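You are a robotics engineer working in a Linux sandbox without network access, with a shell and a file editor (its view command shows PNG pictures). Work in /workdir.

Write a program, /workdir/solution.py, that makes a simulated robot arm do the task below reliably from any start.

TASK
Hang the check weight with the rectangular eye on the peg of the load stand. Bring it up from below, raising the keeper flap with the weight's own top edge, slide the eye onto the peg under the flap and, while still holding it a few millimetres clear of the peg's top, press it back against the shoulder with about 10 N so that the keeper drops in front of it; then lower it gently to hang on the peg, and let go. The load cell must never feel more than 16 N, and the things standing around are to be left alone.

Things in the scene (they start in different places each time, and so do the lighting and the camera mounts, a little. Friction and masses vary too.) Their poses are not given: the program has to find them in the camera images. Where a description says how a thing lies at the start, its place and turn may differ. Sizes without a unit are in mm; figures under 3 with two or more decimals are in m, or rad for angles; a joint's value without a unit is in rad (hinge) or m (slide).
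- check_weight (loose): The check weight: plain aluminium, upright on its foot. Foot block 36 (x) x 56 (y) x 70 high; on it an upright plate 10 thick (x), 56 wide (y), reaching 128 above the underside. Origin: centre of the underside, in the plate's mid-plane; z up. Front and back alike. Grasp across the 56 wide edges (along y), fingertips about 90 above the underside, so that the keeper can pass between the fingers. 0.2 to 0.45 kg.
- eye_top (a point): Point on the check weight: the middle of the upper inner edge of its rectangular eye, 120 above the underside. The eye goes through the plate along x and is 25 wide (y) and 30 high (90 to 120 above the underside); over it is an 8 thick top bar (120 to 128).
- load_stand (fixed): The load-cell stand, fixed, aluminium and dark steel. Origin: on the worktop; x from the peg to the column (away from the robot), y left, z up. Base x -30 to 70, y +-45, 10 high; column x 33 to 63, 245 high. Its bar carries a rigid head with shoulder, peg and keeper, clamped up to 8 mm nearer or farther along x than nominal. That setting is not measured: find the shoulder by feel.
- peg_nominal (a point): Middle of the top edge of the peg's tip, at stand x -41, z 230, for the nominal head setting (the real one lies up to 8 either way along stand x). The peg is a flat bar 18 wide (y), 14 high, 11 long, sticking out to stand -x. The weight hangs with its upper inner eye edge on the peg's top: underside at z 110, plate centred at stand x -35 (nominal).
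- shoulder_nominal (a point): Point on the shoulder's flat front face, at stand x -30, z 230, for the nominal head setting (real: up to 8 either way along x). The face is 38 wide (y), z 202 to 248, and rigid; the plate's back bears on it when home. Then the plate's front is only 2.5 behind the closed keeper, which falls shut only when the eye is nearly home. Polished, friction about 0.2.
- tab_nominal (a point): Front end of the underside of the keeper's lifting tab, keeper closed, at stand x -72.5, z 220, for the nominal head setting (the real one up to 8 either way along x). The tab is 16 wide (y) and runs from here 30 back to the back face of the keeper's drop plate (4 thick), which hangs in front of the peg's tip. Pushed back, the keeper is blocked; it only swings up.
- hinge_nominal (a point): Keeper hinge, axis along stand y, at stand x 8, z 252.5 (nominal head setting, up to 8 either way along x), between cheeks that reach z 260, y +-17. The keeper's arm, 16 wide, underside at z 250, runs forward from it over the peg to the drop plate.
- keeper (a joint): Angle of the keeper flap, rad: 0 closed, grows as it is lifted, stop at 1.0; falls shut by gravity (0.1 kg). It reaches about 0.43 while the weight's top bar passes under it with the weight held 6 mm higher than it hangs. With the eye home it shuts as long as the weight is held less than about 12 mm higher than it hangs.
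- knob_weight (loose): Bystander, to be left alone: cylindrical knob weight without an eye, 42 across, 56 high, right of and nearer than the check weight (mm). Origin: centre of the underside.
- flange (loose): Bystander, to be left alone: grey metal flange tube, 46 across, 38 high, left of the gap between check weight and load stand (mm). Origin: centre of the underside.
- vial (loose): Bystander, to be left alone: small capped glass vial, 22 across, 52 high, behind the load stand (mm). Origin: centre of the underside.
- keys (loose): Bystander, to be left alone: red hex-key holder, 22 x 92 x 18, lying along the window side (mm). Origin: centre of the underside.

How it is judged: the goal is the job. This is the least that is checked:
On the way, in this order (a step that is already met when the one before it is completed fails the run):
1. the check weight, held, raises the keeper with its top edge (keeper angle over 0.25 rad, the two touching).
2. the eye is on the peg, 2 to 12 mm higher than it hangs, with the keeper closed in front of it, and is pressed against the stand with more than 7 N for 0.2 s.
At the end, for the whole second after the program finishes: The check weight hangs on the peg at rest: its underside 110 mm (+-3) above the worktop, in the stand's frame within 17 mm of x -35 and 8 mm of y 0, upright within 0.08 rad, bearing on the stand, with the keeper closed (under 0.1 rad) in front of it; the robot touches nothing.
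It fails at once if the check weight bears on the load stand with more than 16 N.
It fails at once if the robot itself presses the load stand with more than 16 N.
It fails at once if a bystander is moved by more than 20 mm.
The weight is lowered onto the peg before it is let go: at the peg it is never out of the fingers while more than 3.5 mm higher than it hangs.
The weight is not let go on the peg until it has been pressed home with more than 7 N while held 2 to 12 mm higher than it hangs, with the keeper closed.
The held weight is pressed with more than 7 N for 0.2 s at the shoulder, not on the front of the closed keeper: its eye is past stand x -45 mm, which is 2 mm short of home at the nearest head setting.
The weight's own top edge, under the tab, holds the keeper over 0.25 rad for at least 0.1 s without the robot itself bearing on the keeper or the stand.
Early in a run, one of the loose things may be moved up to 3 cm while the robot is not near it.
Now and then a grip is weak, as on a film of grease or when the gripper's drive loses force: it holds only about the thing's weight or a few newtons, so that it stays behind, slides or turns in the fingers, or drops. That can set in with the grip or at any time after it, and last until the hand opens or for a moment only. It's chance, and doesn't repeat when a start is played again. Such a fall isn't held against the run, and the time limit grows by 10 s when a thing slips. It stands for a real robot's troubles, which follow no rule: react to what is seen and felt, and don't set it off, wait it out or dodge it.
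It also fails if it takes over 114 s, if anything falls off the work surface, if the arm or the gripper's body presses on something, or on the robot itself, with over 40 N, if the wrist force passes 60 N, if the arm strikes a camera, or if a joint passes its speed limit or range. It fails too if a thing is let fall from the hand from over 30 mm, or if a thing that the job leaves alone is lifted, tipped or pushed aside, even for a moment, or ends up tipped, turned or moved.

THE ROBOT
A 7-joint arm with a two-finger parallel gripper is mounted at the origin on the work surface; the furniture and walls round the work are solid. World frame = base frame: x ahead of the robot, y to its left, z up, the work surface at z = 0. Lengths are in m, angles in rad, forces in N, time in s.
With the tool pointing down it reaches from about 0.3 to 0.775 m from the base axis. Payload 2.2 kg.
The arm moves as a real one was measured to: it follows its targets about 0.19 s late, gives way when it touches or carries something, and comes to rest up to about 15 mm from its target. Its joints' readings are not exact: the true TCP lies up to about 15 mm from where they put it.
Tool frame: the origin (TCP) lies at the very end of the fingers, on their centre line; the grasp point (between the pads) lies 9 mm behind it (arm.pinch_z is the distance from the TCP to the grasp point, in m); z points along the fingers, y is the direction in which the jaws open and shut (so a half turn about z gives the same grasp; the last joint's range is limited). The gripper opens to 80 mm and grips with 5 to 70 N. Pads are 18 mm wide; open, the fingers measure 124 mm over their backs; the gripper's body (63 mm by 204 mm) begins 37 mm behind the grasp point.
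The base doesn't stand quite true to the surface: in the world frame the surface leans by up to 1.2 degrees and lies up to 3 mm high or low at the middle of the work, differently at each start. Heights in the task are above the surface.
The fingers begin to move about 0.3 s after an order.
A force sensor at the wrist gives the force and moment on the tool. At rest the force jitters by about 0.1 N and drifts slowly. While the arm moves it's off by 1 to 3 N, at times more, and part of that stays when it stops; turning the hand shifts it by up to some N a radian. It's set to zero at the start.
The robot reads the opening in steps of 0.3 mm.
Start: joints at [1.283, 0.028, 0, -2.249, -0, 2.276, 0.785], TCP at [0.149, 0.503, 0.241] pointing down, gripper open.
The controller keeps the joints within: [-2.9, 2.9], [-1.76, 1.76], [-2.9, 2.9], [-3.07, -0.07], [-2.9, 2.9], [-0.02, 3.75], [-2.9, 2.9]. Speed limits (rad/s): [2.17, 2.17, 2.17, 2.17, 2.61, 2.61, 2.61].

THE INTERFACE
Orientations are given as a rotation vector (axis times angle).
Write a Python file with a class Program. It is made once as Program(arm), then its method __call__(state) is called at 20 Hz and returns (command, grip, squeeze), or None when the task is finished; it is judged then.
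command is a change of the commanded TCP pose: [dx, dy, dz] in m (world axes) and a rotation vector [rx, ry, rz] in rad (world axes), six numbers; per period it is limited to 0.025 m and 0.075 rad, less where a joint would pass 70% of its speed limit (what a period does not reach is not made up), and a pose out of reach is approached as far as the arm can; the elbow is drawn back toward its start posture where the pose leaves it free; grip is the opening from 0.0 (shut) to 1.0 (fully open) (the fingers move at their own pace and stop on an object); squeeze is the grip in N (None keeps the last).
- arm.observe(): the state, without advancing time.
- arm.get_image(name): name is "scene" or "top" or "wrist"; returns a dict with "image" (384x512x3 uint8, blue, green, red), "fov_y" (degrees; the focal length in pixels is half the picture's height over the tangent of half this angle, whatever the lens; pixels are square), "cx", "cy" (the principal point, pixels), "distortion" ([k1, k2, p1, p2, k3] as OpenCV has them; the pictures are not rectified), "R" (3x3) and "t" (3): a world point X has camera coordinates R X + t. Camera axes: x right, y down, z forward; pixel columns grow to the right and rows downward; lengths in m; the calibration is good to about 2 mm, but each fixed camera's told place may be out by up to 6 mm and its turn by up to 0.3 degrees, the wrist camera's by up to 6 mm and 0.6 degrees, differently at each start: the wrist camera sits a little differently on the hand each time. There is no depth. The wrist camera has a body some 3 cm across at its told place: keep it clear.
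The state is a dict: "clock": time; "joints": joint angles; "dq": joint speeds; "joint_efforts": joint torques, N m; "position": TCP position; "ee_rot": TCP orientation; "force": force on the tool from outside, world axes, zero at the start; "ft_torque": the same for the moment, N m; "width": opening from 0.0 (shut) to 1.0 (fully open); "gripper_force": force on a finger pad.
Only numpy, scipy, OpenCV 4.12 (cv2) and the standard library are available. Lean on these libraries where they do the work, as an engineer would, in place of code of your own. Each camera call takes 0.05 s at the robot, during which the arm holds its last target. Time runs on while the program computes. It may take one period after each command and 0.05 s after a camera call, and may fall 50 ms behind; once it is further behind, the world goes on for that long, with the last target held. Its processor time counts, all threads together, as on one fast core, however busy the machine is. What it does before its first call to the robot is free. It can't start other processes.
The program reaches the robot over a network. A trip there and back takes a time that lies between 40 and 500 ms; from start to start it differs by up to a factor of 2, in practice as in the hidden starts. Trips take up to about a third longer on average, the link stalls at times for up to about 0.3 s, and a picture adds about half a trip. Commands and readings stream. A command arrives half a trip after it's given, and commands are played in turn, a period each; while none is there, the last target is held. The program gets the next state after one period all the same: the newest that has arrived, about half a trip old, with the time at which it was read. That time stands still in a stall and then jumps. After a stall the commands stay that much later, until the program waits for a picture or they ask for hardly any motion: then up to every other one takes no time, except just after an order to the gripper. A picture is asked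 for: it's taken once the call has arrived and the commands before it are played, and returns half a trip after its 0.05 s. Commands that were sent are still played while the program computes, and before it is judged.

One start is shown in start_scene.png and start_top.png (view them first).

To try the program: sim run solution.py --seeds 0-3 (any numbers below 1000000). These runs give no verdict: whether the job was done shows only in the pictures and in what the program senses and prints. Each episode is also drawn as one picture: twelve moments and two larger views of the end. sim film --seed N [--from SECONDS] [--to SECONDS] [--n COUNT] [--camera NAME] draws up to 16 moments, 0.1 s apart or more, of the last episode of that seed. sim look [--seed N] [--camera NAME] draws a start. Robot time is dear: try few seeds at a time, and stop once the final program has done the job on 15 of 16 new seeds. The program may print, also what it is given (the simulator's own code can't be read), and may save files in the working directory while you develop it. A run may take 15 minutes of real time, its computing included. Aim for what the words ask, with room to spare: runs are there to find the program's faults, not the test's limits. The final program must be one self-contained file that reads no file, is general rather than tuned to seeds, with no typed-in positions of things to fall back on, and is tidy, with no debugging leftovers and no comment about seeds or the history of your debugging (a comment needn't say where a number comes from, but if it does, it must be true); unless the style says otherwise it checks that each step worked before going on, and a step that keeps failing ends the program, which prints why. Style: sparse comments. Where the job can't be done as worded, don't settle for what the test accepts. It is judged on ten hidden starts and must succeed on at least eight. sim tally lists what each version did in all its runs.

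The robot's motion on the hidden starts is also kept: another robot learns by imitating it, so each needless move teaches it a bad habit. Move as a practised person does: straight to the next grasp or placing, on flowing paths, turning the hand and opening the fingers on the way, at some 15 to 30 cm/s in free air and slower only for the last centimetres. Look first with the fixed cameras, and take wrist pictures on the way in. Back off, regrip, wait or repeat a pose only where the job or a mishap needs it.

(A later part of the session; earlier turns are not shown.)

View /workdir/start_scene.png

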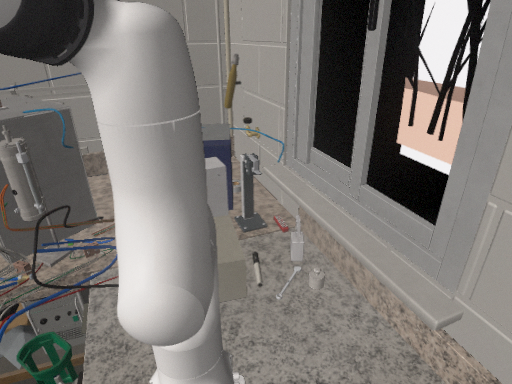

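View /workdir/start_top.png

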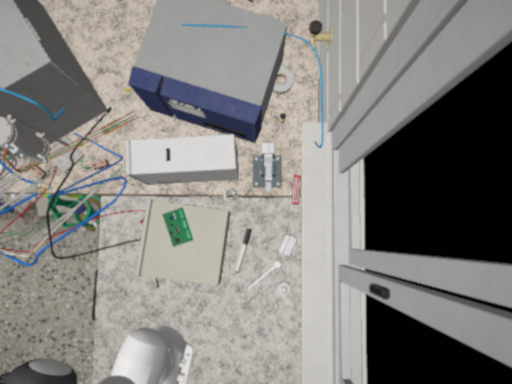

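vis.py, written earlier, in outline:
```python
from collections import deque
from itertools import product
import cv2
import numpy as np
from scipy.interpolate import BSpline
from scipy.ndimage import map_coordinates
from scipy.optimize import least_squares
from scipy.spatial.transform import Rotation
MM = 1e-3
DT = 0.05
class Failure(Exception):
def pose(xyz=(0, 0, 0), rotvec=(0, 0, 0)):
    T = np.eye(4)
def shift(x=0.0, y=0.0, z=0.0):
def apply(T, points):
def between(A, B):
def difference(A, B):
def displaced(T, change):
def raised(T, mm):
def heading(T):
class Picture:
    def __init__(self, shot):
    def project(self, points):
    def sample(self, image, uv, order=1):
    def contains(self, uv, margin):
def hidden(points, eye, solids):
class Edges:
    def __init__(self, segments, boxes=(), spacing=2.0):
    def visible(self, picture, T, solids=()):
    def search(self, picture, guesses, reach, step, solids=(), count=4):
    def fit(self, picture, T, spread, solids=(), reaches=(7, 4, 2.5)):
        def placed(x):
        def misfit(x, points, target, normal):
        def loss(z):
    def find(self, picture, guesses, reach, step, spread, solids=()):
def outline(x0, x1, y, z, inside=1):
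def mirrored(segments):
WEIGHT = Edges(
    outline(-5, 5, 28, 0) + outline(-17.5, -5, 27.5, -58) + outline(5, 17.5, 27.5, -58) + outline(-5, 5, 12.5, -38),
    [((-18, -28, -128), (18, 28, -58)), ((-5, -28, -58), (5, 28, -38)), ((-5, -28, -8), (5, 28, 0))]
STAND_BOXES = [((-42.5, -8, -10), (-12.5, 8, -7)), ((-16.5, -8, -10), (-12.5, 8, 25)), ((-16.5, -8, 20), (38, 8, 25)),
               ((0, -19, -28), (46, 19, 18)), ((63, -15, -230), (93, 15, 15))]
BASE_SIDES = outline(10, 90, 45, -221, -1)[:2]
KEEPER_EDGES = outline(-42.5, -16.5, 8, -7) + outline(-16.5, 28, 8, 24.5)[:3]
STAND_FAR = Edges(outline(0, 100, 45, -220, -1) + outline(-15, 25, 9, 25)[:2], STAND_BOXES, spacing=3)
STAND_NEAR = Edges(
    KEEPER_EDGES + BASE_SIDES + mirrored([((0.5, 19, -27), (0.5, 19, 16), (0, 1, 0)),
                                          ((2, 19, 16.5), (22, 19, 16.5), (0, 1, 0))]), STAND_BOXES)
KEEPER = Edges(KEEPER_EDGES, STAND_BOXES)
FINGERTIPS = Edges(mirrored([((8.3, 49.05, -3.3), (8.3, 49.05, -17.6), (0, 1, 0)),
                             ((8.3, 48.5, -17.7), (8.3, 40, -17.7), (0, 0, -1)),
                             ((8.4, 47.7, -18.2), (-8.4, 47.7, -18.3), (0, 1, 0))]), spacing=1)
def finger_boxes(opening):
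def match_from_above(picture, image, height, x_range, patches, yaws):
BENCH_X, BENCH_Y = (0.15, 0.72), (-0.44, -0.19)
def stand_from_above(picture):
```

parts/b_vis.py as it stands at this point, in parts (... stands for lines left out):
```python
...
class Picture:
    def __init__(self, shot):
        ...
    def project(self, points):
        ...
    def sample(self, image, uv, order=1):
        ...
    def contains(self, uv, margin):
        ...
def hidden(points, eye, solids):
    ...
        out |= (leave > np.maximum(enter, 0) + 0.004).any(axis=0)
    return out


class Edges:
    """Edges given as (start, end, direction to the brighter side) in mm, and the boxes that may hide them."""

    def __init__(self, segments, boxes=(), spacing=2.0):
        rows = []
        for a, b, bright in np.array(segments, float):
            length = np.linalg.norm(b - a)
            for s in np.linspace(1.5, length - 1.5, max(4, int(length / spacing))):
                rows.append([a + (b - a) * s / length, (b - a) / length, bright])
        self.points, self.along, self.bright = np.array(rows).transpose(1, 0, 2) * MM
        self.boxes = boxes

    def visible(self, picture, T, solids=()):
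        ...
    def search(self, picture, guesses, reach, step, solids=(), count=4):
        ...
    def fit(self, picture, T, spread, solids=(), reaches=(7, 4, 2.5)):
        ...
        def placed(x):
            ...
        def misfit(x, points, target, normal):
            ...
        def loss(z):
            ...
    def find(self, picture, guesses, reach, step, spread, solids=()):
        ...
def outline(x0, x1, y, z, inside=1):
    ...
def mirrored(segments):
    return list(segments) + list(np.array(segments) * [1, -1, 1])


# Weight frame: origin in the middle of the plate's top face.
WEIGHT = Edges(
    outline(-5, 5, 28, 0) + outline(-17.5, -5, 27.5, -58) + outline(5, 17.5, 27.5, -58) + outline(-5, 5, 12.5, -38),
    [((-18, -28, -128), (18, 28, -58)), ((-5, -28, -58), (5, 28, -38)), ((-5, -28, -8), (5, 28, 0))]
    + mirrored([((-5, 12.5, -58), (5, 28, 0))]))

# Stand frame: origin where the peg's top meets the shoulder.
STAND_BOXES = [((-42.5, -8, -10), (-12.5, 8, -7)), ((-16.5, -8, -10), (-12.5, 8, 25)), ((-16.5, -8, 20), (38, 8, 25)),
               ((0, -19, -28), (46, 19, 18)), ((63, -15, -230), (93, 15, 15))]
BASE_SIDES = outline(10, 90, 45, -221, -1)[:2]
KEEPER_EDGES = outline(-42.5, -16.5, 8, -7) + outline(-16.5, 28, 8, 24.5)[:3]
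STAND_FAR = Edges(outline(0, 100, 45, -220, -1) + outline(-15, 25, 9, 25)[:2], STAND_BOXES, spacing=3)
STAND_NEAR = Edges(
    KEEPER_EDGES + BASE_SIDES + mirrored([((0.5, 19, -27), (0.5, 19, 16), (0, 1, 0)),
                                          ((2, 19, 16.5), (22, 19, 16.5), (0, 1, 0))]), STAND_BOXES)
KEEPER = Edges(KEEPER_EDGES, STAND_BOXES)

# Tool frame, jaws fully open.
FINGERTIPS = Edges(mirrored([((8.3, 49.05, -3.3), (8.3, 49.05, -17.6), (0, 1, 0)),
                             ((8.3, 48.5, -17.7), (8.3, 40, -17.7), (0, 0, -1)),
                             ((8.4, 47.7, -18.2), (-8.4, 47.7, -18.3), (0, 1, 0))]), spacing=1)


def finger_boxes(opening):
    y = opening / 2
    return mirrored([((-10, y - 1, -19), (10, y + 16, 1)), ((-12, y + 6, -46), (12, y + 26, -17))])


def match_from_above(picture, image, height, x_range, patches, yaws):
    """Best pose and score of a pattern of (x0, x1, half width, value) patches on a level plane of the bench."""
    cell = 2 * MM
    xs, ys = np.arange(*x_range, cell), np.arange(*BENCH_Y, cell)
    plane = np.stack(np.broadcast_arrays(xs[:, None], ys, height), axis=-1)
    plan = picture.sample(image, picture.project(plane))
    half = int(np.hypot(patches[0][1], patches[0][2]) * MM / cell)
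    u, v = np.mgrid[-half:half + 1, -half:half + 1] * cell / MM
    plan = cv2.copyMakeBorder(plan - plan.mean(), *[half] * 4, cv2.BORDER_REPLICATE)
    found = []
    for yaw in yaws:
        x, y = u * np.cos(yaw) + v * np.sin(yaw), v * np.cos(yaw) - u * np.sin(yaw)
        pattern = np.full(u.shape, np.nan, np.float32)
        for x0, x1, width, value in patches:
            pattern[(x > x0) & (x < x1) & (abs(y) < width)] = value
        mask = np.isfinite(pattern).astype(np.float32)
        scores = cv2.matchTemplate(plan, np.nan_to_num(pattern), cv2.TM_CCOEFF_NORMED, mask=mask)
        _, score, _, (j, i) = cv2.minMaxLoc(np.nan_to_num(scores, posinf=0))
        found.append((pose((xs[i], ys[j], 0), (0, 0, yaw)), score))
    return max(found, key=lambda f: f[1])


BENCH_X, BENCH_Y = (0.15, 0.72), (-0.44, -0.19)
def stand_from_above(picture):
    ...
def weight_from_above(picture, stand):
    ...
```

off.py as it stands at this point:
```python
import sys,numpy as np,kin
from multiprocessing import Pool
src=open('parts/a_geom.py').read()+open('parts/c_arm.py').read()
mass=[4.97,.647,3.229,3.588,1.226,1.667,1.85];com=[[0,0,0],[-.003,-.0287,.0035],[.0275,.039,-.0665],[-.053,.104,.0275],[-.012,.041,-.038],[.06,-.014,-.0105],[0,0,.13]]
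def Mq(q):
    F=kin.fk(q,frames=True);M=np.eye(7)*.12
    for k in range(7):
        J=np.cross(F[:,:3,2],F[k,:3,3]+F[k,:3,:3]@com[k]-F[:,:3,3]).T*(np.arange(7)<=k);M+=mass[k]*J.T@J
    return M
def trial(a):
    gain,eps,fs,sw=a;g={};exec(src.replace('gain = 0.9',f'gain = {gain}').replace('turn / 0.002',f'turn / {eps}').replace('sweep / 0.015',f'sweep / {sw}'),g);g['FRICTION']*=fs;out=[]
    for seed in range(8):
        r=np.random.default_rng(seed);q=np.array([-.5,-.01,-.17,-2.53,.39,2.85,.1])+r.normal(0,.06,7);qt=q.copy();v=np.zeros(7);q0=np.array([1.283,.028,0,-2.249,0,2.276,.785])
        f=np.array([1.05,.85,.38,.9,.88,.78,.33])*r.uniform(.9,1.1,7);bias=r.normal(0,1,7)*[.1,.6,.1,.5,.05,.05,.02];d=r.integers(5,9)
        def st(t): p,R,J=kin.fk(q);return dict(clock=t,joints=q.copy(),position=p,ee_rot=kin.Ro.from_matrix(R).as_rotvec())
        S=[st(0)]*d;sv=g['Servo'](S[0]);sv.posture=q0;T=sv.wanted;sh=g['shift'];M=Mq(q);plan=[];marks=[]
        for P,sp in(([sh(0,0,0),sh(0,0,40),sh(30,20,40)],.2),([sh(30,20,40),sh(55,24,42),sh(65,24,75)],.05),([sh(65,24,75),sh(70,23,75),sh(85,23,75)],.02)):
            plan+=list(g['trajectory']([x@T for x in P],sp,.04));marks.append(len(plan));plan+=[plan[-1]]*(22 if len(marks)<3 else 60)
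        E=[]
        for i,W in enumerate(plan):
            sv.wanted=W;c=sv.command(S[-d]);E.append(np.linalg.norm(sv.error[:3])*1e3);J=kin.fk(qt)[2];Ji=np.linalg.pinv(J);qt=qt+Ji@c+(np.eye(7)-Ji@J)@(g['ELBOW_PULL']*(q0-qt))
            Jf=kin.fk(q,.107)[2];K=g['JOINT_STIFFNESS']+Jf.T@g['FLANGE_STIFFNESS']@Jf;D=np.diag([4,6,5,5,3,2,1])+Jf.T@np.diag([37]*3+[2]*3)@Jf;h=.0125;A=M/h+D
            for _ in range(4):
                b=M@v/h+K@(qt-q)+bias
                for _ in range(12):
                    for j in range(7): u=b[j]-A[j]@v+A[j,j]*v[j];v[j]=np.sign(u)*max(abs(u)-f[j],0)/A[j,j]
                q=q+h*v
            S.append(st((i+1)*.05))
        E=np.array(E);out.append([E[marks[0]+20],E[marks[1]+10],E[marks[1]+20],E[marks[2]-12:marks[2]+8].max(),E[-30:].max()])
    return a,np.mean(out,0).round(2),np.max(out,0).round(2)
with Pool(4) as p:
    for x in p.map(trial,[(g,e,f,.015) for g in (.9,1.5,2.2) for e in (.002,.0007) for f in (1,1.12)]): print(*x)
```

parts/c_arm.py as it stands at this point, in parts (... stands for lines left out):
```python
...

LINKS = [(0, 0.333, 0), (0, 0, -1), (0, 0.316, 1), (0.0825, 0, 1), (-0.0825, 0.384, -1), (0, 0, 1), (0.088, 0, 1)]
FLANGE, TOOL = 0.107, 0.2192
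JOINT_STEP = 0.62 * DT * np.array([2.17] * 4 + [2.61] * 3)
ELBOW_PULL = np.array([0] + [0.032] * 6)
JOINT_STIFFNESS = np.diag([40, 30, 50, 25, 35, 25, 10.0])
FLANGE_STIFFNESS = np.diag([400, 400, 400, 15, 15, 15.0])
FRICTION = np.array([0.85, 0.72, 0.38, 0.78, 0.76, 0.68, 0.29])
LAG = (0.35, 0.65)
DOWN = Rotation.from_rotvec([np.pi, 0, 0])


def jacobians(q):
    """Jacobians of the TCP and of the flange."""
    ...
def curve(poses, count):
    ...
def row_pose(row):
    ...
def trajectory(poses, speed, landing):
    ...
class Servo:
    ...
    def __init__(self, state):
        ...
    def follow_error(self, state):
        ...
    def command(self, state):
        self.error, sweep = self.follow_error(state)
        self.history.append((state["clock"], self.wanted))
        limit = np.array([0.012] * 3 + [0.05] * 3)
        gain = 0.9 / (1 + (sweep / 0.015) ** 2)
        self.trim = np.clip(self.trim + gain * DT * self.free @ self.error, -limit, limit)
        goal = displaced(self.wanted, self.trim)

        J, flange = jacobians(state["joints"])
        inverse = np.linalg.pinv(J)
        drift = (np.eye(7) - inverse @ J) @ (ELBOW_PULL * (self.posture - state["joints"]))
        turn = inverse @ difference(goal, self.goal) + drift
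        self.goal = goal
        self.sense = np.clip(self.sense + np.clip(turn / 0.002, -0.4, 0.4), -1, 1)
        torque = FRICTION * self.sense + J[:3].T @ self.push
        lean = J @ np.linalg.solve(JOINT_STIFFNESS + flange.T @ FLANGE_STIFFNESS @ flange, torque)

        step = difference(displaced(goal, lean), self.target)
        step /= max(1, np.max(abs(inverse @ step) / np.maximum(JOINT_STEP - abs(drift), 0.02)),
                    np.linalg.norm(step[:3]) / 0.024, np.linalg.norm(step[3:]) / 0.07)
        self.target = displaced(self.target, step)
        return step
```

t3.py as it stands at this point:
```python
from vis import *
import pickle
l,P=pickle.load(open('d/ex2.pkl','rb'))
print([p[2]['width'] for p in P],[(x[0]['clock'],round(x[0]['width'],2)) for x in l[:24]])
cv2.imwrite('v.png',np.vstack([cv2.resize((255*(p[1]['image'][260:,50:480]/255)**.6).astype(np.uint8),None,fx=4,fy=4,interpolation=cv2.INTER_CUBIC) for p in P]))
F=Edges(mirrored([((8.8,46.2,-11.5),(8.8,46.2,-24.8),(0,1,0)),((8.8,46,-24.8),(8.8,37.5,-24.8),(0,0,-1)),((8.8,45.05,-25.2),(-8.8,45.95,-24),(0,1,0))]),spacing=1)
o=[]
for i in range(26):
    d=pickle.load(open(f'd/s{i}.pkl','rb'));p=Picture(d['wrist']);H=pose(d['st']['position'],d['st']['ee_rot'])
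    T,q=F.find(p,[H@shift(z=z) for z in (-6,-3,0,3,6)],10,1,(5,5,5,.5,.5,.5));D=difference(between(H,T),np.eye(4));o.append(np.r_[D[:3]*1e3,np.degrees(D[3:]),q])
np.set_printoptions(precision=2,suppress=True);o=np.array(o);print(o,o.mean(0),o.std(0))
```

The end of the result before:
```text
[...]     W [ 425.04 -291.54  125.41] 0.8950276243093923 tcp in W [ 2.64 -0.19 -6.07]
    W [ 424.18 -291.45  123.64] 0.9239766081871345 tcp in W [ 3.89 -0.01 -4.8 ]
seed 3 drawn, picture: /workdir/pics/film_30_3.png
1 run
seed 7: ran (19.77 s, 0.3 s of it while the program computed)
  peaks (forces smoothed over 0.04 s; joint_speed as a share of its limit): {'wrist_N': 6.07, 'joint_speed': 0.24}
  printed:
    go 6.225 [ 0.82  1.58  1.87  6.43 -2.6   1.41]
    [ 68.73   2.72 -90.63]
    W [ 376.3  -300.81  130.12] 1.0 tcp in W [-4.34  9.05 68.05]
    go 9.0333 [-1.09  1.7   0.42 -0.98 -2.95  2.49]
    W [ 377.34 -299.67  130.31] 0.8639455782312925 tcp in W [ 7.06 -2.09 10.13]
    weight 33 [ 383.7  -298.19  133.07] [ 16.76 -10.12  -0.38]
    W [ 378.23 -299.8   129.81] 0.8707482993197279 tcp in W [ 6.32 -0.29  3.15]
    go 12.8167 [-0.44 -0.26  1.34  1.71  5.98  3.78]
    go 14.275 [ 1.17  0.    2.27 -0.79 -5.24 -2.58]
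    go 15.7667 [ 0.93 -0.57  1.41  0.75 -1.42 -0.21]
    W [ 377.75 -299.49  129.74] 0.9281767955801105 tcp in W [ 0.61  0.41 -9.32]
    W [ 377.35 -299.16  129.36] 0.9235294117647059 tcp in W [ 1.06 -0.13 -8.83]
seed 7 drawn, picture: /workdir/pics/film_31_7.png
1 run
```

```bash
cd /workdir; cat > t5.py <<'E'
from vis import *
import pickle,glob
np.set_printoptions(precision=2,suppress=True,linewidth=150)
def sh(T): D=difference(T,np.eye(4));return np.r_[D[:3]*1e3,np.degrees(D[3:])]
ims=[]
for f,W in zip(sorted(glob.glob('d/ex4_*')),[pose((.377,-.3,.13),(0,0,.29)),pose((.425,-.292,.126),(0,0,-.37))]):
    l,P=pickle.load(open(f,'rb'))
    for k in (1,3,5):
        p=Picture(P[k][1]);st=P[k][2];H=pose(st['position'],st['ee_rot'])
        if k==1: T,q=FINGERTIPS.find(p,[H@shift(z=z) for z in (-7,-2,3)],11,1,(5,5,5,.3,.3,.3));C=between(T,p.camera)
        p.camera=H@C;so=[(H,finger_boxes(80*st['width']))]
        T,q=WEIGHT.find(p,[W],6,1,(10,10,10,1.5,1.5,5),so);print(sh(T),q);c=p.project(T[:3,3]).astype(int)-[100,55]
        im=cv2.resize(P[k][1]['image'][c[1]:c[1]+110,c[0]:c[0]+200],None,fx=5,fy=5,interpolation=cv2.INTER_CUBIC)
        for u in WEIGHT.visible(p,T,so)[1]: cv2.circle(im,((u-c+.5)*5).astype(int),1,(0,0,255),-1)
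        ims.append(im)
cv2.imwrite('v.png',np.hstack([np.vstack(ims[:3]),np.vstack(ims[3:])]))
E
python3 t5.py
```

View /workdir/v.png

```text
[ 376.31 -300.81  130.14   -0.28   -0.11   16.9 ] 1.0
[ 378.26 -299.91  129.8    -0.07   -0.25   17.08] 0.8707482993197279
[ 377.37 -299.24  129.36   -0.28   -0.72   17.11] 0.9289940828402367
[ 423.77 -293.14  116.39    0.53   -1.33  -21.22] 0.8994413407821229
[ 427.23 -292.63  126.48   -0.19   -0.65  -21.09] 0.8082191780821918
[ 424.22 -291.49  123.73   -0.41   -2.31  -21.03] 0.9122807017543859
```

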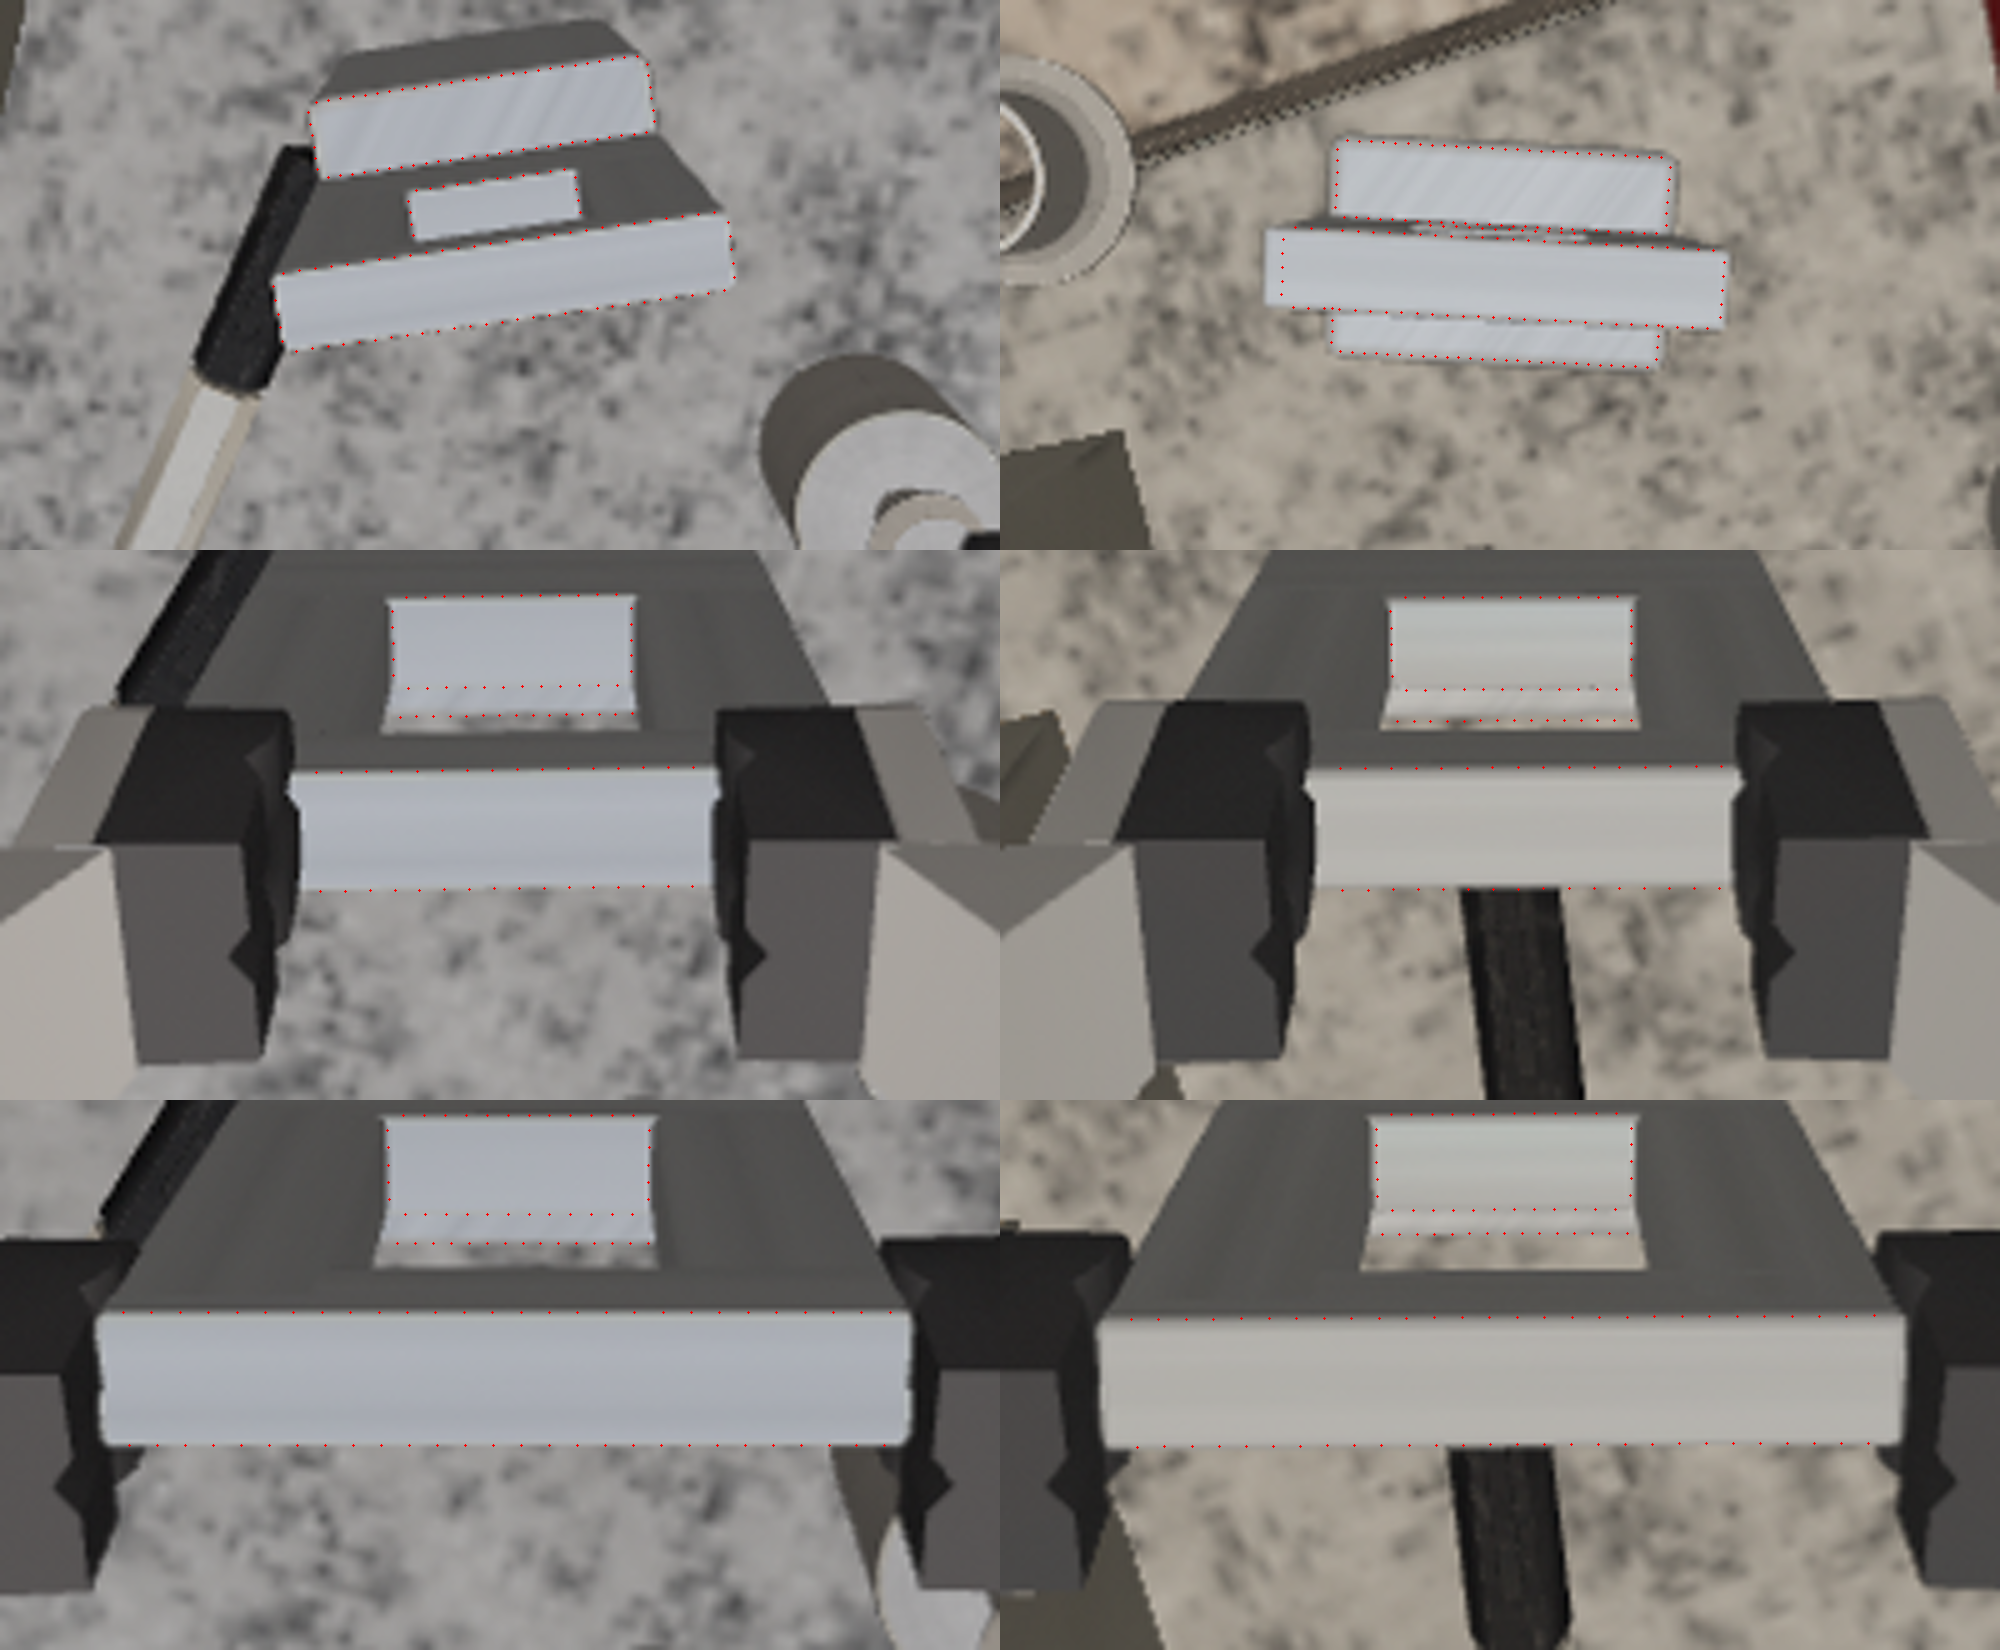

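```bash
cd /workdir; python3 - <<'E'
s=open('parts/b_vis.py').read()
a=s.index('FINGERTIPS =');b=s.index('def match_from_above')
s=s[:a]+'''FINGERTIPS = Edges(mirrored([((8.1, 49.05, -5.6), (8.1, 49.05, -19.9), (0, 1, 0)),
                             ((8.1, 48.5, -20.0), (8.1, 40, -20.0), (0, 0, -1)),
                             ((8.2, 47.7, -20.5), (-8.6, 47.7, -20.6), (0, 1, 0))]), spacing=1)


def finger_boxes(opening):
    y = opening / 2
    return mirrored([((-9, y, -21), (9, y + 15, -2)), ((-12, y + 7, -46), (12, y + 25, -20))])


'''+s[b:]
s=s.replace("max(4, int(length / spacing))","max(8, int(length / spacing))").replace("spacing=2.0","spacing=3").replace(", STAND_BOXES, spacing=3)",", STAND_BOXES)")
open('parts/b_vis.py','w').write(s)
s=open('parts/c_arm.py').read()
s=s.replace("[0.85, 0.72, 0.38, 0.78, 0.76, 0.68, 0.29]","[1.05, 0.78, 0.33, 0.85, 0.82, 0.72, 0.31]").replace("gain = 0.9","gain = 1.4")
open('parts/c_arm.py','w').write(s)
E
cat > parts/d_plan.py <<'E'
# ---------------------------------------------------------------- planning

# The cell's fixed furniture as (pose, box, margin), heights in mm above the worktop.
FURNITURE = [
    (pose(), ((-100, -600, 0), (700, -410, 157)), (12, 12, 2)),  # window sill
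    (pose(), ((-500, -700, 0), (1000, -497, 1000)), (15, 15, 0)),  # window
    (pose((0.415, -0.201, 0), (0, 0, -0.116)), ((-208, 0, 0), (0, 230, 133)), (12, 12, 4)),  # beige box
    (pose((0.523, -0.230, 0), (0, 0, 0.06)), ((0, 0, 0), (93, 290, 243)), (10, 10, 2)),  # white box
    (pose((0.594, -0.274, 0), (0, 0, -0.32)), ((0, 0, 0), (300, 330, 277)), (5, 5, 2)),  # blue box
]
# Tool frame: palm, back of the hand, wrist, camera, fingers.
HAND_BOXES = np.array([((-19, -103, -72), (19, 103, -46)), ((-24, -103, -115), (24, 103, -72)),
                       ((-45, -45, -310), (45, 45, -115)), ((52, -16, -110), (86, 18, -76))] + finger_boxes(80))
STAND_HULL = [((-52, -10, -12), (0, 10, -5)), ((-26, -20, -30), (95, 20, 32))]

# Poses of the weight in the stand frame.
HELD_HIGH = 6.5
VIEW = shift(-66, 0, -24)
UNDER_TAB = shift(-33, 0, -19)
KEEPER_UP = shift(-25, 0, 8 + HELD_HIGH)
HOME = shift(-5, 0, 8 + HELD_HIGH)
HANGING = shift(-5, 0, 8)


def box_points(boxes, count):
    return np.concatenate([list(product(*np.linspace(a, b, count).T)) for a, b in boxes]) * MM


def box_distance(points, box, margin=0):
    """Smallest signed distance in mm from the points to the box, grown by the margin."""
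    box = np.array(box, float)
    outside = abs(points / MM - box.mean(axis=0)) - abs(box[1] - box[0]) / 2 - margin
    return outside.max(axis=-1).min()


HAND_POINTS = box_points(HAND_BOXES, 5)
STAND_POINTS = box_points(STAND_HULL, 3)


def clearance(hands, stand, worktop):
    """Least room in mm between the hand, at any of these poses, and the furniture or the stand."""
    points = np.concatenate([apply(T, HAND_POINTS) for T in hands]) - [0, 0, worktop]
    room = [box_distance(apply(np.linalg.inv(T), points), box, margin) for T, box, margin in FURNITURE]
    points = np.concatenate([apply(between(T, stand), STAND_POINTS) for T in hands])
    return min(room + [box_distance(points, box, 8) for box in HAND_BOXES[:4]])


def grasp_at(lean):
    """The deepest grasp, in the weight frame, at which the palm still clears the raised keeper."""
    sin, cos = np.sin(lean), np.cos(lean)
    keeper = max(z * cos - x * sin for x, z in ((5.4, 33.5), (-31, 16)))
    depth = 46 - 3 - keeper
    z = -(depth - 9 * sin ** 2) / cos
    return row_pose([9 * sin * MM, 0, z * MM, 0, -lean, 0])


def view_pose(stand, grasp):
    """Where the weight waits, far enough out for the wrist camera to see the keeper's front."""
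    return stand @ VIEW @ shift(x=min(0, 60 * grasp[0, 2] - 20))


def approach(weight, grasp):
    return [weight @ grasp @ shift(z=-back) for back in (130, 55, 0)]


def carry_path(weight, grasp, stand):
    """Hand poses: up clear of the bystanders, then across, swinging wide of the stand if the turn needs it."""
    end = view_pose(stand, grasp)
    worktop = weight[2, 3] - 128 * MM
    lifted = raised(weight, 76)
    halfway = row_pose(curve([lifted @ grasp, end @ grasp], 3)[1])
    options = []
    for wide in (0, 25, 50, 75):
        path = [weight @ grasp, raised(weight, 40) @ grasp, lifted @ grasp, shift(x=-wide) @ halfway, end @ grasp]
        room = clearance([row_pose(row) for row in curve(path, 13)[1:-3]], stand, worktop)
        options.append((room - wide / 25, path))
        if room > 0:
            return 0, path
    return max(options, key=lambda o: o[0])


def plan_grasp(weight, stand):
    """Choose the side of the weight and the lean of the hand. Returns the weight's pose for that side and the grasp."""
    worktop = weight[2, 3] - 128 * MM
    options = []
    for side, lean in product((weight, weight @ pose(rotvec=(0, 0, np.pi))), (20, 26, 14, 32, 9, 4)):
        turn = abs(heading(side) + 0.35)
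        if turn < 2.1:
            options.append((2 * turn + abs(lean - 20) / 6, side, grasp_at(np.radians(lean))))
    best = np.inf, None, None
    for cost, side, grasp in sorted(options, key=lambda o: o[0]):
        if cost < best[0]:
            at_stand = [stand @ T @ grasp for T in (UNDER_TAB @ shift(-5, 0, 6), HANGING)]
            room = min(clearance(approach(side, grasp), stand, worktop), carry_path(side, grasp, stand)[0])
            cost -= 3 * min(room, 0) + min(clearance(at_stand, raised(stand, -200), worktop), 0)
            best = min(best, (cost, side, grasp), key=lambda o: o[0])
    return best[1:]


E
cat parts/{a_geom,b_vis,c_arm,d_plan}.py > vis.py; cat > t6.py <<'E'
from vis import *
import pickle,time
for i,(S,W) in enumerate(pickle.load(open('d/lay.pkl','rb'))):
    t=time.process_time();s,g=plan_grasp(W,S);t=time.process_time()-t;r,p=carry_path(s,g,S)
    print(i,(W[:2,3]*1e3).round(),'yaw',round(np.degrees(heading(s))),'lean',round(np.degrees(np.arcsin(g[0,2]))),(g[:3,3]*1e3).round(1),'room',round(clearance(approach(s,g),S,0),1),round(r,1),round(clearance([S@T@g for T in (UNDER_TAB @ shift(-5, 0, 6), HANGING)],raised(S,-200),0),1),'wide',round(((p[2][0,3]+p[4][0,3])/2-p[3][0,3])*1e3),round(t,2))
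E
OPENBLAS_NUM_THREADS=1 python3 t6.py
```

```text
0 [ 340. -328.] yaw -81 lean 20 [  3.1   0.  -13.1] room 3.7 0 6.1 wide 0 0.01
1 [ 400. -350.] yaw -135 lean 14 [  2.2   0.  -11.6] room -4.3 -2.7 -15.3 wide 25 0.29
2 [ 422. -294.] yaw -81 lean 4 [ 0.6  0.  -9.9] room 2.4 0 7.9 wide 25 0.23
3 [ 404. -284.] yaw -18 lean 20 [  3.1   0.  -13.1] room 4.6 0 15.9 wide 0 0.01
4 [ 408. -370.] yaw -135 lean 14 [  2.2   0.  -11.6] room -20.3 -18.3 -17.4 wide 0 0.43
5 [ 338. -348.] yaw -45 lean 14 [  2.2   0.  -11.6] room -2.6 -1.7 -17.7 wide 0 0.19
6 [ 432. -314.] yaw 0 lean 20 [  3.1   0.  -13.1] room -7.4 0 5.1 wide 0 0.14
7 [ 392. -284.] yaw 9 lean 20 [  3.1   0.  -13.1] room 6.8 0 -13.1 wide 0 0.07
8 [ 410. -336.] yaw 36 lean 9 [  1.4   0.  -10.7] room -0.4 -2.0 -11.8 wide 0 0.19
9 [ 342. -318.] yaw -63 lean 20 [  3.1   0.  -13.1] room 26.8 0 1.9 wide 0 0.01
10 [ 400. -332.] yaw 45 lean 9 [  1.4   0.  -10.7] room 0.8 0 4.1 wide 0 0.1
11 [ 372. -278.] yaw -18 lean 20 [  3.1   0.  -13.1] room 2.3 0 16.1 wide 0 0.01
12 [ 410. -354.] yaw -63 lean 32 [  4.8   0.  -12.4] room 5.7 0 -0.1 wide 0 0.15
13 [ 452. -296.] yaw 27 lean 9 [  1.4   0.  -10.7] room 0.8 0 4.6 wide 0 0.05
14 [ 340. -344.] yaw 0 lean 20 [  3.1   0.  -13.1] room -11.0 -10.8 6.1 wide 0 0.16
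15 [ 416. -302.] yaw -36 lean 20 [  3.1   0.  -13.1] room 9.6 0 -19.1 wide 0 0.05
16 [ 410. -352.] yaw 63 lean 9 [  1.4   0.  -10.7] room 0.8 0 2.4 wide 0 0.14
17 [ 396. -366.] yaw -117 lean 20 [  3.1   0.  -13.1] room -4.2 -4.6 3.9 wide 50 0.34
18 [ 388. -340.] yaw -63 lean 20 [  3.1   0.  -13.1] room -0.8 -2.3 -12.9 wide 0 0.19
19 [ 416. -288.] yaw 72 lean 4 [ 0.6  0.  -9.9] room 5.1 0 -15.1 wide 0 0.23
20 [ 416. -312.] yaw -99 lean 20 [  3.1   0.  -13.1] room 8.5 0 13.0 wide 0 0.01
21 [ 396. -342.] yaw 36 lean 4 [ 0.6  0.  -9.9] room -4.6 -3.2 -18.8 wide 0 0.16
22 [ 330. -344.] yaw -81 lean 20 [  3.1   0.  -13.1] room 32.8 0 18.4 wide 0 0.01
23 [ 358. -334.] yaw -90 lean 20 [  3.1   0.  -13.1] room 33.5 0 -15.1 wide 0 0.12
24 [ 414. -326.] yaw -54 lean 32 [  4.8   0.  -12.4] room 12.0 -4.8 4.9 wide 0 0.14
25 [ 404. -344.] yaw 54 lean 9 [  1.4   0.  -10.7] room 0.8 0 13.1 wide 0 0.09
```

```bash
cd /workdir; cat > t7.py <<'E'
from vis import *
import pickle
D=[pickle.load(open(f'd/s{i}.pkl','rb')) for i in range(26)];TP=[Picture(d['top']) for d in D];SC=[Picture(d['scene']) for d in D]
def edge(n,PP,a,b,dirn,sign,r=22):
    o=[];s=np.arange(-r,r,.5)
    for p in PP:
        X=np.linspace(a,b,12)[:,None]*MM+s[:,None]*np.array(dirn)*MM
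        g=cv2.GaussianBlur(np.exp(p.sample(p.grey,p.project(X))).mean(0),(0,0),3).ravel();o.append(s[np.argmax(sign*np.gradient(g))])
    print(n,(np.array(a)+b)/2+np.median(o)*np.array(dirn),np.std(o).round(1));return np.array(o)
s=edge('sill',TP,(250,-410,145),(450,-410,145),(0,1,0),-1)
w=edge('white r',TP,(595,-222,243),(612,-221,243),(0,1,0),1);print(np.std(w-s))
edge('white r',TP,(530,-226,243),(550,-225,243),(0,1,0),1)
edge('white f',TP,(523,-215,243),(522,-190,243),(1,0,0),1)
edge('white f',TP,(515,-100,243),(514,-80,243),(1,0,0),1)
edge('white z',SC,(525,-220,243),(524,-205,243),(0,0,1),1)
edge('blue r',TP,(610,-275,277),(625,-280,277),(0,1,0),-1)
edge('beige r',TP,(380,-190,130),(400,-192,130),(0,1,0),1)
L=pickle.load(open('d/lay.pkl','rb'));print(np.sort(np.array([S[1,3]*1e3 for S,W in L])-s).round(),np.sort(np.array([W[1,3]*1e3 for S,W in L])-s).round())
E
python3 t7.py
```

```text
sill [ 350.   -409.75  145.  ] 4.1
white r [ 603.5  -218.75  243.  ] 3.9
1.857039222675766
white r [ 540. -224.  243.] 3.9
white f [ 516.5 -202.5  243. ] 5.1
white f [509.5 -90.  243. ] 5.1
white z [ 524.5 -212.5  237. ] 4.3
blue r [ 617.5 -288.5  277. ] 8.5
beige r [ 390. -196.  130.] 4.0
[-352. -350. -337. -334. -331. -327. -324. -324. -320. -318. -315. -311.
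 -311. -308. -306. -305. -299. -293. -291. -287. -286. -283. -282. -279.
 -278. -275.] [-375. -366. -359. -356. -350. -347. -347. -346. -344. -342. -340. -333.
 -332. -331. -331. -327. -320. -311. -304. -302. -297. -294. -293. -280.
 -278. -277.]
```

```bash
cd /workdir; python3 - <<'E'
s=open('parts/d_plan.py').read()
s=s.replace("(0.415, -0.201, 0)","(0.412, -0.198, 0)").replace("(0.523, -0.230, 0)","(0.517, -0.225, 0)").replace("(93, 290, 243)), (10, 10, 2)","(95, 290, 241)), (8, 8, 3)").replace("(0.594, -0.274, 0)","(0.589, -0.274, 0)").replace("] + finger_boxes(80))","])").replace("wrist, camera, fingers.","wrist, camera.").replace("(12, 12, 2)","(8, 8, 2)")
open('parts/d_plan.py','w').write(s)
E
cat parts/{a_geom,b_vis,c_arm,d_plan}.py > vis.py; python3 t6.py
cat > parts/e_task.py <<'E'
# ---------------------------------------------------------------- task

OPEN = 70 / 80
SQUEEZE = 60
PRESS = 10.0


class Program:
    def __init__(self, arm):
        self.arm = arm
        self.state = arm.observe()
        self.servo = Servo(self.state)
        self.forces = deque(maxlen=5)
        self.grip = 1.0
        self.mount = None  # wrist camera in the tool frame
        self.stand = self.weight = None
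        self.grasp = None  # tool in the weight frame
        self.load = 0.0
        self.steps = self.run()

    def __call__(self, state):
        self.state = state
        self.forces.append(state["force"])
        try:
            next(self.steps)
        except StopIteration:
            return None
        except Failure as failure:
            print(f"Stopped: {failure}")
            return None
        return self.servo.command(self.state), self.grip, SQUEEZE

    @property
    def hand(self):
        return pose(self.state["position"], self.state["ee_rot"])

    @property
    def force(self):
        return np.mean(self.forces, axis=0)

    @property
    def fingers(self):
        return [(self.hand, finger_boxes(80 * self.state["width"]))]

    def look(self, camera="wrist"):
        picture = Picture(self.arm.get_image(camera))
        self.state = self.arm.observe()
        if camera == "wrist":
            if self.mount is None:
                guesses = [self.hand @ shift(z=z) for z in (-5, 0, 5)]
                tool, match = FINGERTIPS.find(picture, guesses, 10, 1, (5, 5, 5, 0.3, 0.3, 0.3))
                if match < 0.7:
                    raise Failure("the wrist camera does not see the fingertips")
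                self.mount = between(picture.camera, self.hand) @ between(tool, picture.camera)
            picture.camera = picture.camera @ self.mount
        return picture

    def move(self, *poses, speed=0.28, landing=0.06):
        for self.servo.wanted in trajectory([self.servo.wanted, *poses], speed, landing):
            yield

    def settle(self, tolerance, timeout=2.5):
        """Wait until the hand is within the tolerance (mm, tool axes) of where it should be."""
        for _ in range(int(timeout / DT)):
            yield
            error = between(self.servo.wanted, self.hand)[:3, 3]
            speed = np.linalg.norm(jacobians(self.state["joints"])[0][:3] @ self.state["dq"])
            if np.all(abs(error) / MM < tolerance) and speed < 0.008:
                return

    def wait(self, seconds):
        yield from range(round(seconds / DT))

    def run(self):
        picture = self.look("top")
        self.stand, match = stand_from_above(picture)
        self.weight, match = weight_from_above(picture, self.stand)
        self.weight, self.grasp = plan_grasp(self.weight, self.stand)
        high, near, _ = approach(self.weight, self.grasp)
        middle = curve([self.hand, high], 3)[1]
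        yield from self.move(row_pose([0.46, middle[1], 0.34, *middle[3:]]), high, near, speed=0.3, landing=0.15)
        yield from self.wait(0.2)
        picture = self.look()
        guesses = [self.weight @ pose((0, 0, z * MM), (0, 0, yaw)) for z in (-12, 0, 12) for yaw in (-0.1, 0, 0.1)]
        seen, match = WEIGHT.find(picture, guesses, 50, 2.5, (10, 10, 10, 1, 1, 5), self.fingers)
        self.weight, self.grasp = plan_grasp(seen, self.stand)
        print('yaw', np.degrees(heading(self.weight)), 'lean', np.degrees(np.arcsin(self.grasp[0,2])), self.grasp[:3,3]*1e3)
        self.stand[2, 3] = self.weight[2, 3] + 102 * MM
        goal = self.weight @ self.grasp
        self.grip = OPEN
        yield from self.move(goal @ shift(z=-40), goal @ shift(z=-20), goal, speed=0.15, landing=0.03)
        yield from self.settle((2, 2, 1.5), 1)
        self.weight, match = WEIGHT.find(self.look(), [self.weight], 8, 1, (5, 5, 5, 1, 1, 2), self.fingers)
        yield from self.move(self.weight @ self.grasp)
        yield from self.settle((1.5, 2, 0.8))
        empty = self.force
        self.grip = 0
        yield from self.wait(0.8)
        self.servo.push = np.array([0, 0, 3.2])
        yield from self.move(*carry_path(self.weight, self.grasp, self.stand)[1][1:], speed=0.2)
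        yield from self.settle(4, 1)
        print('load', empty - self.force, self.state['width'] * 80, self.state['gripper_force'])
        picture = self.look()
        held, match = WEIGHT.find(picture, [self.hand @ np.linalg.inv(self.grasp)], 8, 1, (5, 5, 5, 1, 3, 1), self.fingers)
        self.grasp = between(held, self.hand)
        print('grasp', self.grasp[:3, 3] * 1e3)
        guesses = [self.stand @ pose((0, 0, z * MM), (0, 0, yaw)) for z in (-5, 0, 5) for yaw in (-0.04, 0.04)]
        self.stand, match = STAND_NEAR.find(picture, guesses, 32, 1.5, (10, 10, 10, 1, 1, 3), self.fingers + [(held, WEIGHT.boxes)])
        yield from self.move(*[self.stand @ T @ self.grasp for T in (UNDER_TAB, KEEPER_UP)], speed=0.06, landing=0.03)
        yield from self.settle((2, 1, 1.2))
        self.look()
        print('up', self.state['clock'], self.force - empty)
        free = self.force
        ahead = self.stand[:3, 0]
        yield from self.move(self.stand @ HOME @ self.grasp, speed=0.015)
        self.servo.free[:3, :3] -= np.outer(ahead, ahead)
        self.servo.free[3:, 3:] = 0
        steady = 0
        for _ in range(120):
            felt = (free - self.force) @ ahead
            self.servo.push += ahead * np.clip(0.8 * (PRESS - felt), -6, 5) * DT
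            steady = steady + 1 if felt > PRESS - 1.2 else 0
            if steady > 6:
                break
            yield
        self.look()
        print('press', self.state['clock'], self.force - free, self.servo.push, between(self.stand, self.hand @ np.linalg.inv(self.grasp))[:3, 3] * 1e3)
        extra = (self.servo.push @ ahead) * ahead
        for _ in range(10):
            self.servo.push -= extra / 10
            yield
        self.servo.free[2] = 0
        for _ in range(60):
            self.servo.wanted = raised(self.servo.wanted, -0.4)
            yield
            if (self.force - free)[2] > 2.5:
                break
        print('down', self.state['clock'], self.force - free, between(self.stand, self.hand @ np.linalg.inv(self.grasp))[:3, 3] * 1e3)
        self.look()
        self.grip = OPEN
        yield from self.wait(0.4)
        self.servo.push[:] = 0
        self.servo.free = np.eye(6)
        yield from self.wait(0.3)
        yield from self.move(self.stand @ shift(-35, 0, 35) @ self.grasp)
        yield from self.wait(0.2)
        self.look()
E
cat > parts/z_dbg.py <<'E'


import pickle
np.set_printoptions(precision=1,suppress=True,linewidth=150)
def sh(T): D=difference(T,np.eye(4));return np.r_[D[:3]*1e3,np.degrees(D[3:])]
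FITS=[];PICS=[]
_find=Edges.find
def find(s,p,g,r,st,sp,so=()):
    T,q=_find(s,p,g,r,st,sp,so);n=[k for k,v in globals().items() if v is s][0];FITS.append((len(PICS)-1,n,p.camera.copy(),g,r,st,sp,so,T,q))
    if n not in('FINGERTIPS',): print('  fit',len(PICS)-1,n,sh(T),round(q,2))
    return T,q
Edges.find=find
class Spy:
    def __init__(s,a): s.a=a
    def observe(s): return s.a.observe()
    def get_image(s,n):
        i=s.a.get_image(n);PICS.append((n,i,s.a.observe()));return i
_P=Program
class Program(_P):
    def __init__(s,arm): s.log=[];FITS.clear();PICS.clear();super().__init__(Spy(arm))
    def __call__(s,st):
        r=None
        try: r=super().__call__(st)
        finally:
            v=s.servo;s.log.append((s.state,v.wanted,v.target,v.error,v.trim,v.sense,v.push.copy(),s.stand,s.grasp))
            if r is None:
                import time;f='d/r%d.pkl'%time.time_ns();pickle.dump((s.log,PICS,FITS,s.mount),open(f,'wb'));print(f)
        return r
E
cat > go.sh <<'E'
cd /workdir; cat parts/{a_geom,b_vis,c_arm,d_plan,e_task}.py > solution.py; cat solution.py parts/z_dbg.py $2 > dev.py
sim run dev.py --seeds $1 > o.txt; python3 -c "
import re,os
for b in re.split(r'(?m)^(?=seed \d+:)',open('o.txt').read()):
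    m=re.search(r'seed (\d+):.*?(d/r\d+.pkl)',b,re.S)
    if m: os.rename(m[2],f'd/run{m[1]}.pkl')"; grep -v -e 'd/r.*pkl' -e printed: o.txt | sed 's/peaks (.*)://'
E
bash go.sh 2-3
```

```text
0 [ 340. -328.] yaw -81 lean 20 [  3.1   0.  -13.1] room 3.7 0 15.1 wide 0 0.01
1 [ 400. -350.] yaw 45 lean 9 [  1.4   0.  -10.7] room 0.8 0 10.9 wide 0 0.08
2 [ 422. -294.] yaw -81 lean 9 [  1.4   0.  -10.7] room 3.2 0 6.0 wide 25 0.07
3 [ 404. -284.] yaw -18 lean 20 [  3.1   0.  -13.1] room 14.6 0 17.6 wide 0 0.01
4 [ 408. -370.] yaw 45 lean 4 [ 0.6  0.  -9.9] room 3.6 0 6.4 wide 0 0.12
5 [ 338. -348.] yaw -45 lean 9 [  1.4   0.  -10.7] room 0.8 0 5.5 wide 0 0.03
6 [ 432. -314.] yaw 0 lean 20 [  3.1   0.  -13.1] room -7.4 0 6.1 wide 0 0.08
7 [ 392. -284.] yaw 9 lean 20 [  3.1   0.  -13.1] room 10.8 0 3.1 wide 0 0.01
8 [ 410. -336.] yaw 36 lean 9 [  1.4   0.  -10.7] room 0.4 -2.0 10.5 wide 0 0.08
9 [ 342. -318.] yaw -63 lean 20 [  3.1   0.  -13.1] room 29.1 0 2.3 wide 0 0.01
10 [ 400. -332.] yaw 45 lean 9 [  1.4   0.  -10.7] room 0.8 0 -0.6 wide 0 0.07
11 [ 372. -278.] yaw -18 lean 20 [  3.1   0.  -13.1] room 14.6 0 12.4 wide 0 0.01
12 [ 410. -354.] yaw -63 lean 32 [  4.8   0.  -12.4] room 5.7 0 -0.9 wide 0 0.11
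13 [ 452. -296.] yaw 27 lean 14 [  2.2   0.  -11.6] room 1.8 0 4.4 wide 0 0.02
14 [ 340. -344.] yaw 0 lean 9 [  1.4   0.  -10.7] room 0.8 0 6.8 wide 0 0.03
15 [ 416. -302.] yaw -36 lean 14 [  2.2   0.  -11.6] room 11.1 0 3.2 wide 0 0.02
16 [ 410. -352.] yaw 63 lean 9 [  1.4   0.  -10.7] room 0.8 0 6.7 wide 0 0.12
17 [ 396. -366.] yaw -117 lean 14 [  2.2   0.  -11.6] room 2.0 0 5.5 wide 50 0.12
18 [ 388. -340.] yaw -63 lean 20 [  3.1   0.  -13.1] room -0.8 -2.3 4.2 wide 0 0.13
19 [ 416. -288.] yaw 72 lean 20 [  3.1   0.  -13.1] room -0.3 0 3.6 wide 0 0.07
20 [ 416. -312.] yaw -99 lean 20 [  3.1   0.  -13.1] room 8.5 0 19.4 wide 0 0.01
21 [ 396. -342.] yaw 36 lean 9 [  1.4   0.  -10.7] room 0.8 0 4.1 wide 0 0.03
22 [ 330. -344.] yaw -81 lean 20 [  3.1   0.  -13.1] room 36.8 0 14.7 wide 0 0.01
23 [ 358. -334.] yaw -90 lean 14 [  2.2   0.  -11.6] room 33.5 0 0.0 wide 0 0.02
24 [ 414. -326.] yaw -54 lean 32 [  4.8   0.  -12.4] room 12.0 -4.8 21.3 wide 0 0.1
25 [ 404. -344.] yaw 54 lean 9 [  1.4   0.  -10.7] room 0.8 0 9.7 wide 0 0.07
seed 2: ran (27.17 s, 0.62 s of it while the program computed)
   {'wrist_N': 19.98, 'joint_speed': 0.45}
      fit 0 STAND_FAR [ 552.6 -330.7  230.1    0.7   -0.2   -8.8] 0.95
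      fit 1 WEIGHT [ 437.2 -292.9  131.4   -0.5   -0.7  -79.1] 0.98
    yaw -79.13475548159411 lean 3.9999999999999987 [ 0.6  0.  -9.9]
      fit 2 WEIGHT [ 436.8 -292.9  133.2   -0.4   -0.9  -79.3] 0.98
    load [-0.2 -0.2  4.2] 54.56 59.98839223757386
      fit 3 WEIGHT [ 469.6 -317.7  207.3   -0.8   -0.4  -10. ] 0.74
    grasp [ 2.1 -1.4 -8.4]
      fit 3 STAND_NEAR [ 528.8 -328.3  226.9    0.5   -0.1   -9.5] 0.93
    up 19.875 [-9.1  2.2 -6. ]
    press 22.375 [-9.8  1.8  2.4] [ 0.7 -0.1  3.2] [-29.7  -1.8  15.3]
    down 23.0833 [-9.6  1.8  2.5] [-29.7  -1.7  15.2]
seed 3: ran (27.2 s, 0.5 s of it while the program computed)
   {'wrist_N': 13.7, 'joint_speed': 0.51}
      fit 0 STAND_FAR [ 561.5 -358.7  230.1    0.1   -0.3    1.6] 0.96
      fit 1 WEIGHT [ 424.9 -292.9  120.5   -0.8   -0.6  -21.2] 0.81
    yaw -21.237395432371866 lean 20.000000000000004 [  3.1   0.  -13.1]
      fit 2 WEIGHT [ 424.7 -293.3  127.8   -0.6   -1.3  -21.2] 0.88
    load [-0.3 -0.1  2.8] 55.06285714285714 57.001864314079285
      fit 3 WEIGHT [ 494.6 -362.9  196.8   -0.4   -0.6    0.9] 0.85
    grasp [  4.2   3.1 -10.5]
      fit 3 STAND_NEAR [ 560.4 -363.4  232.7   -0.9   -0.5    2. ] 0.82
    up 17.075 [ 0.2 -0.1 -3.6]
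    press 22.5833 [-11.4   0.9   2.8] [14.   0.5  3.3] [-0.   1.  15.3]
    down 23.1417 [-10.8   0.9   2.7] [-0.2  0.4 14.6]
seed 2 drawn, picture: /workdir/pics/film_33_2.png
seed 3 drawn, picture: /workdir/pics/film_33_3.png
2 run
```

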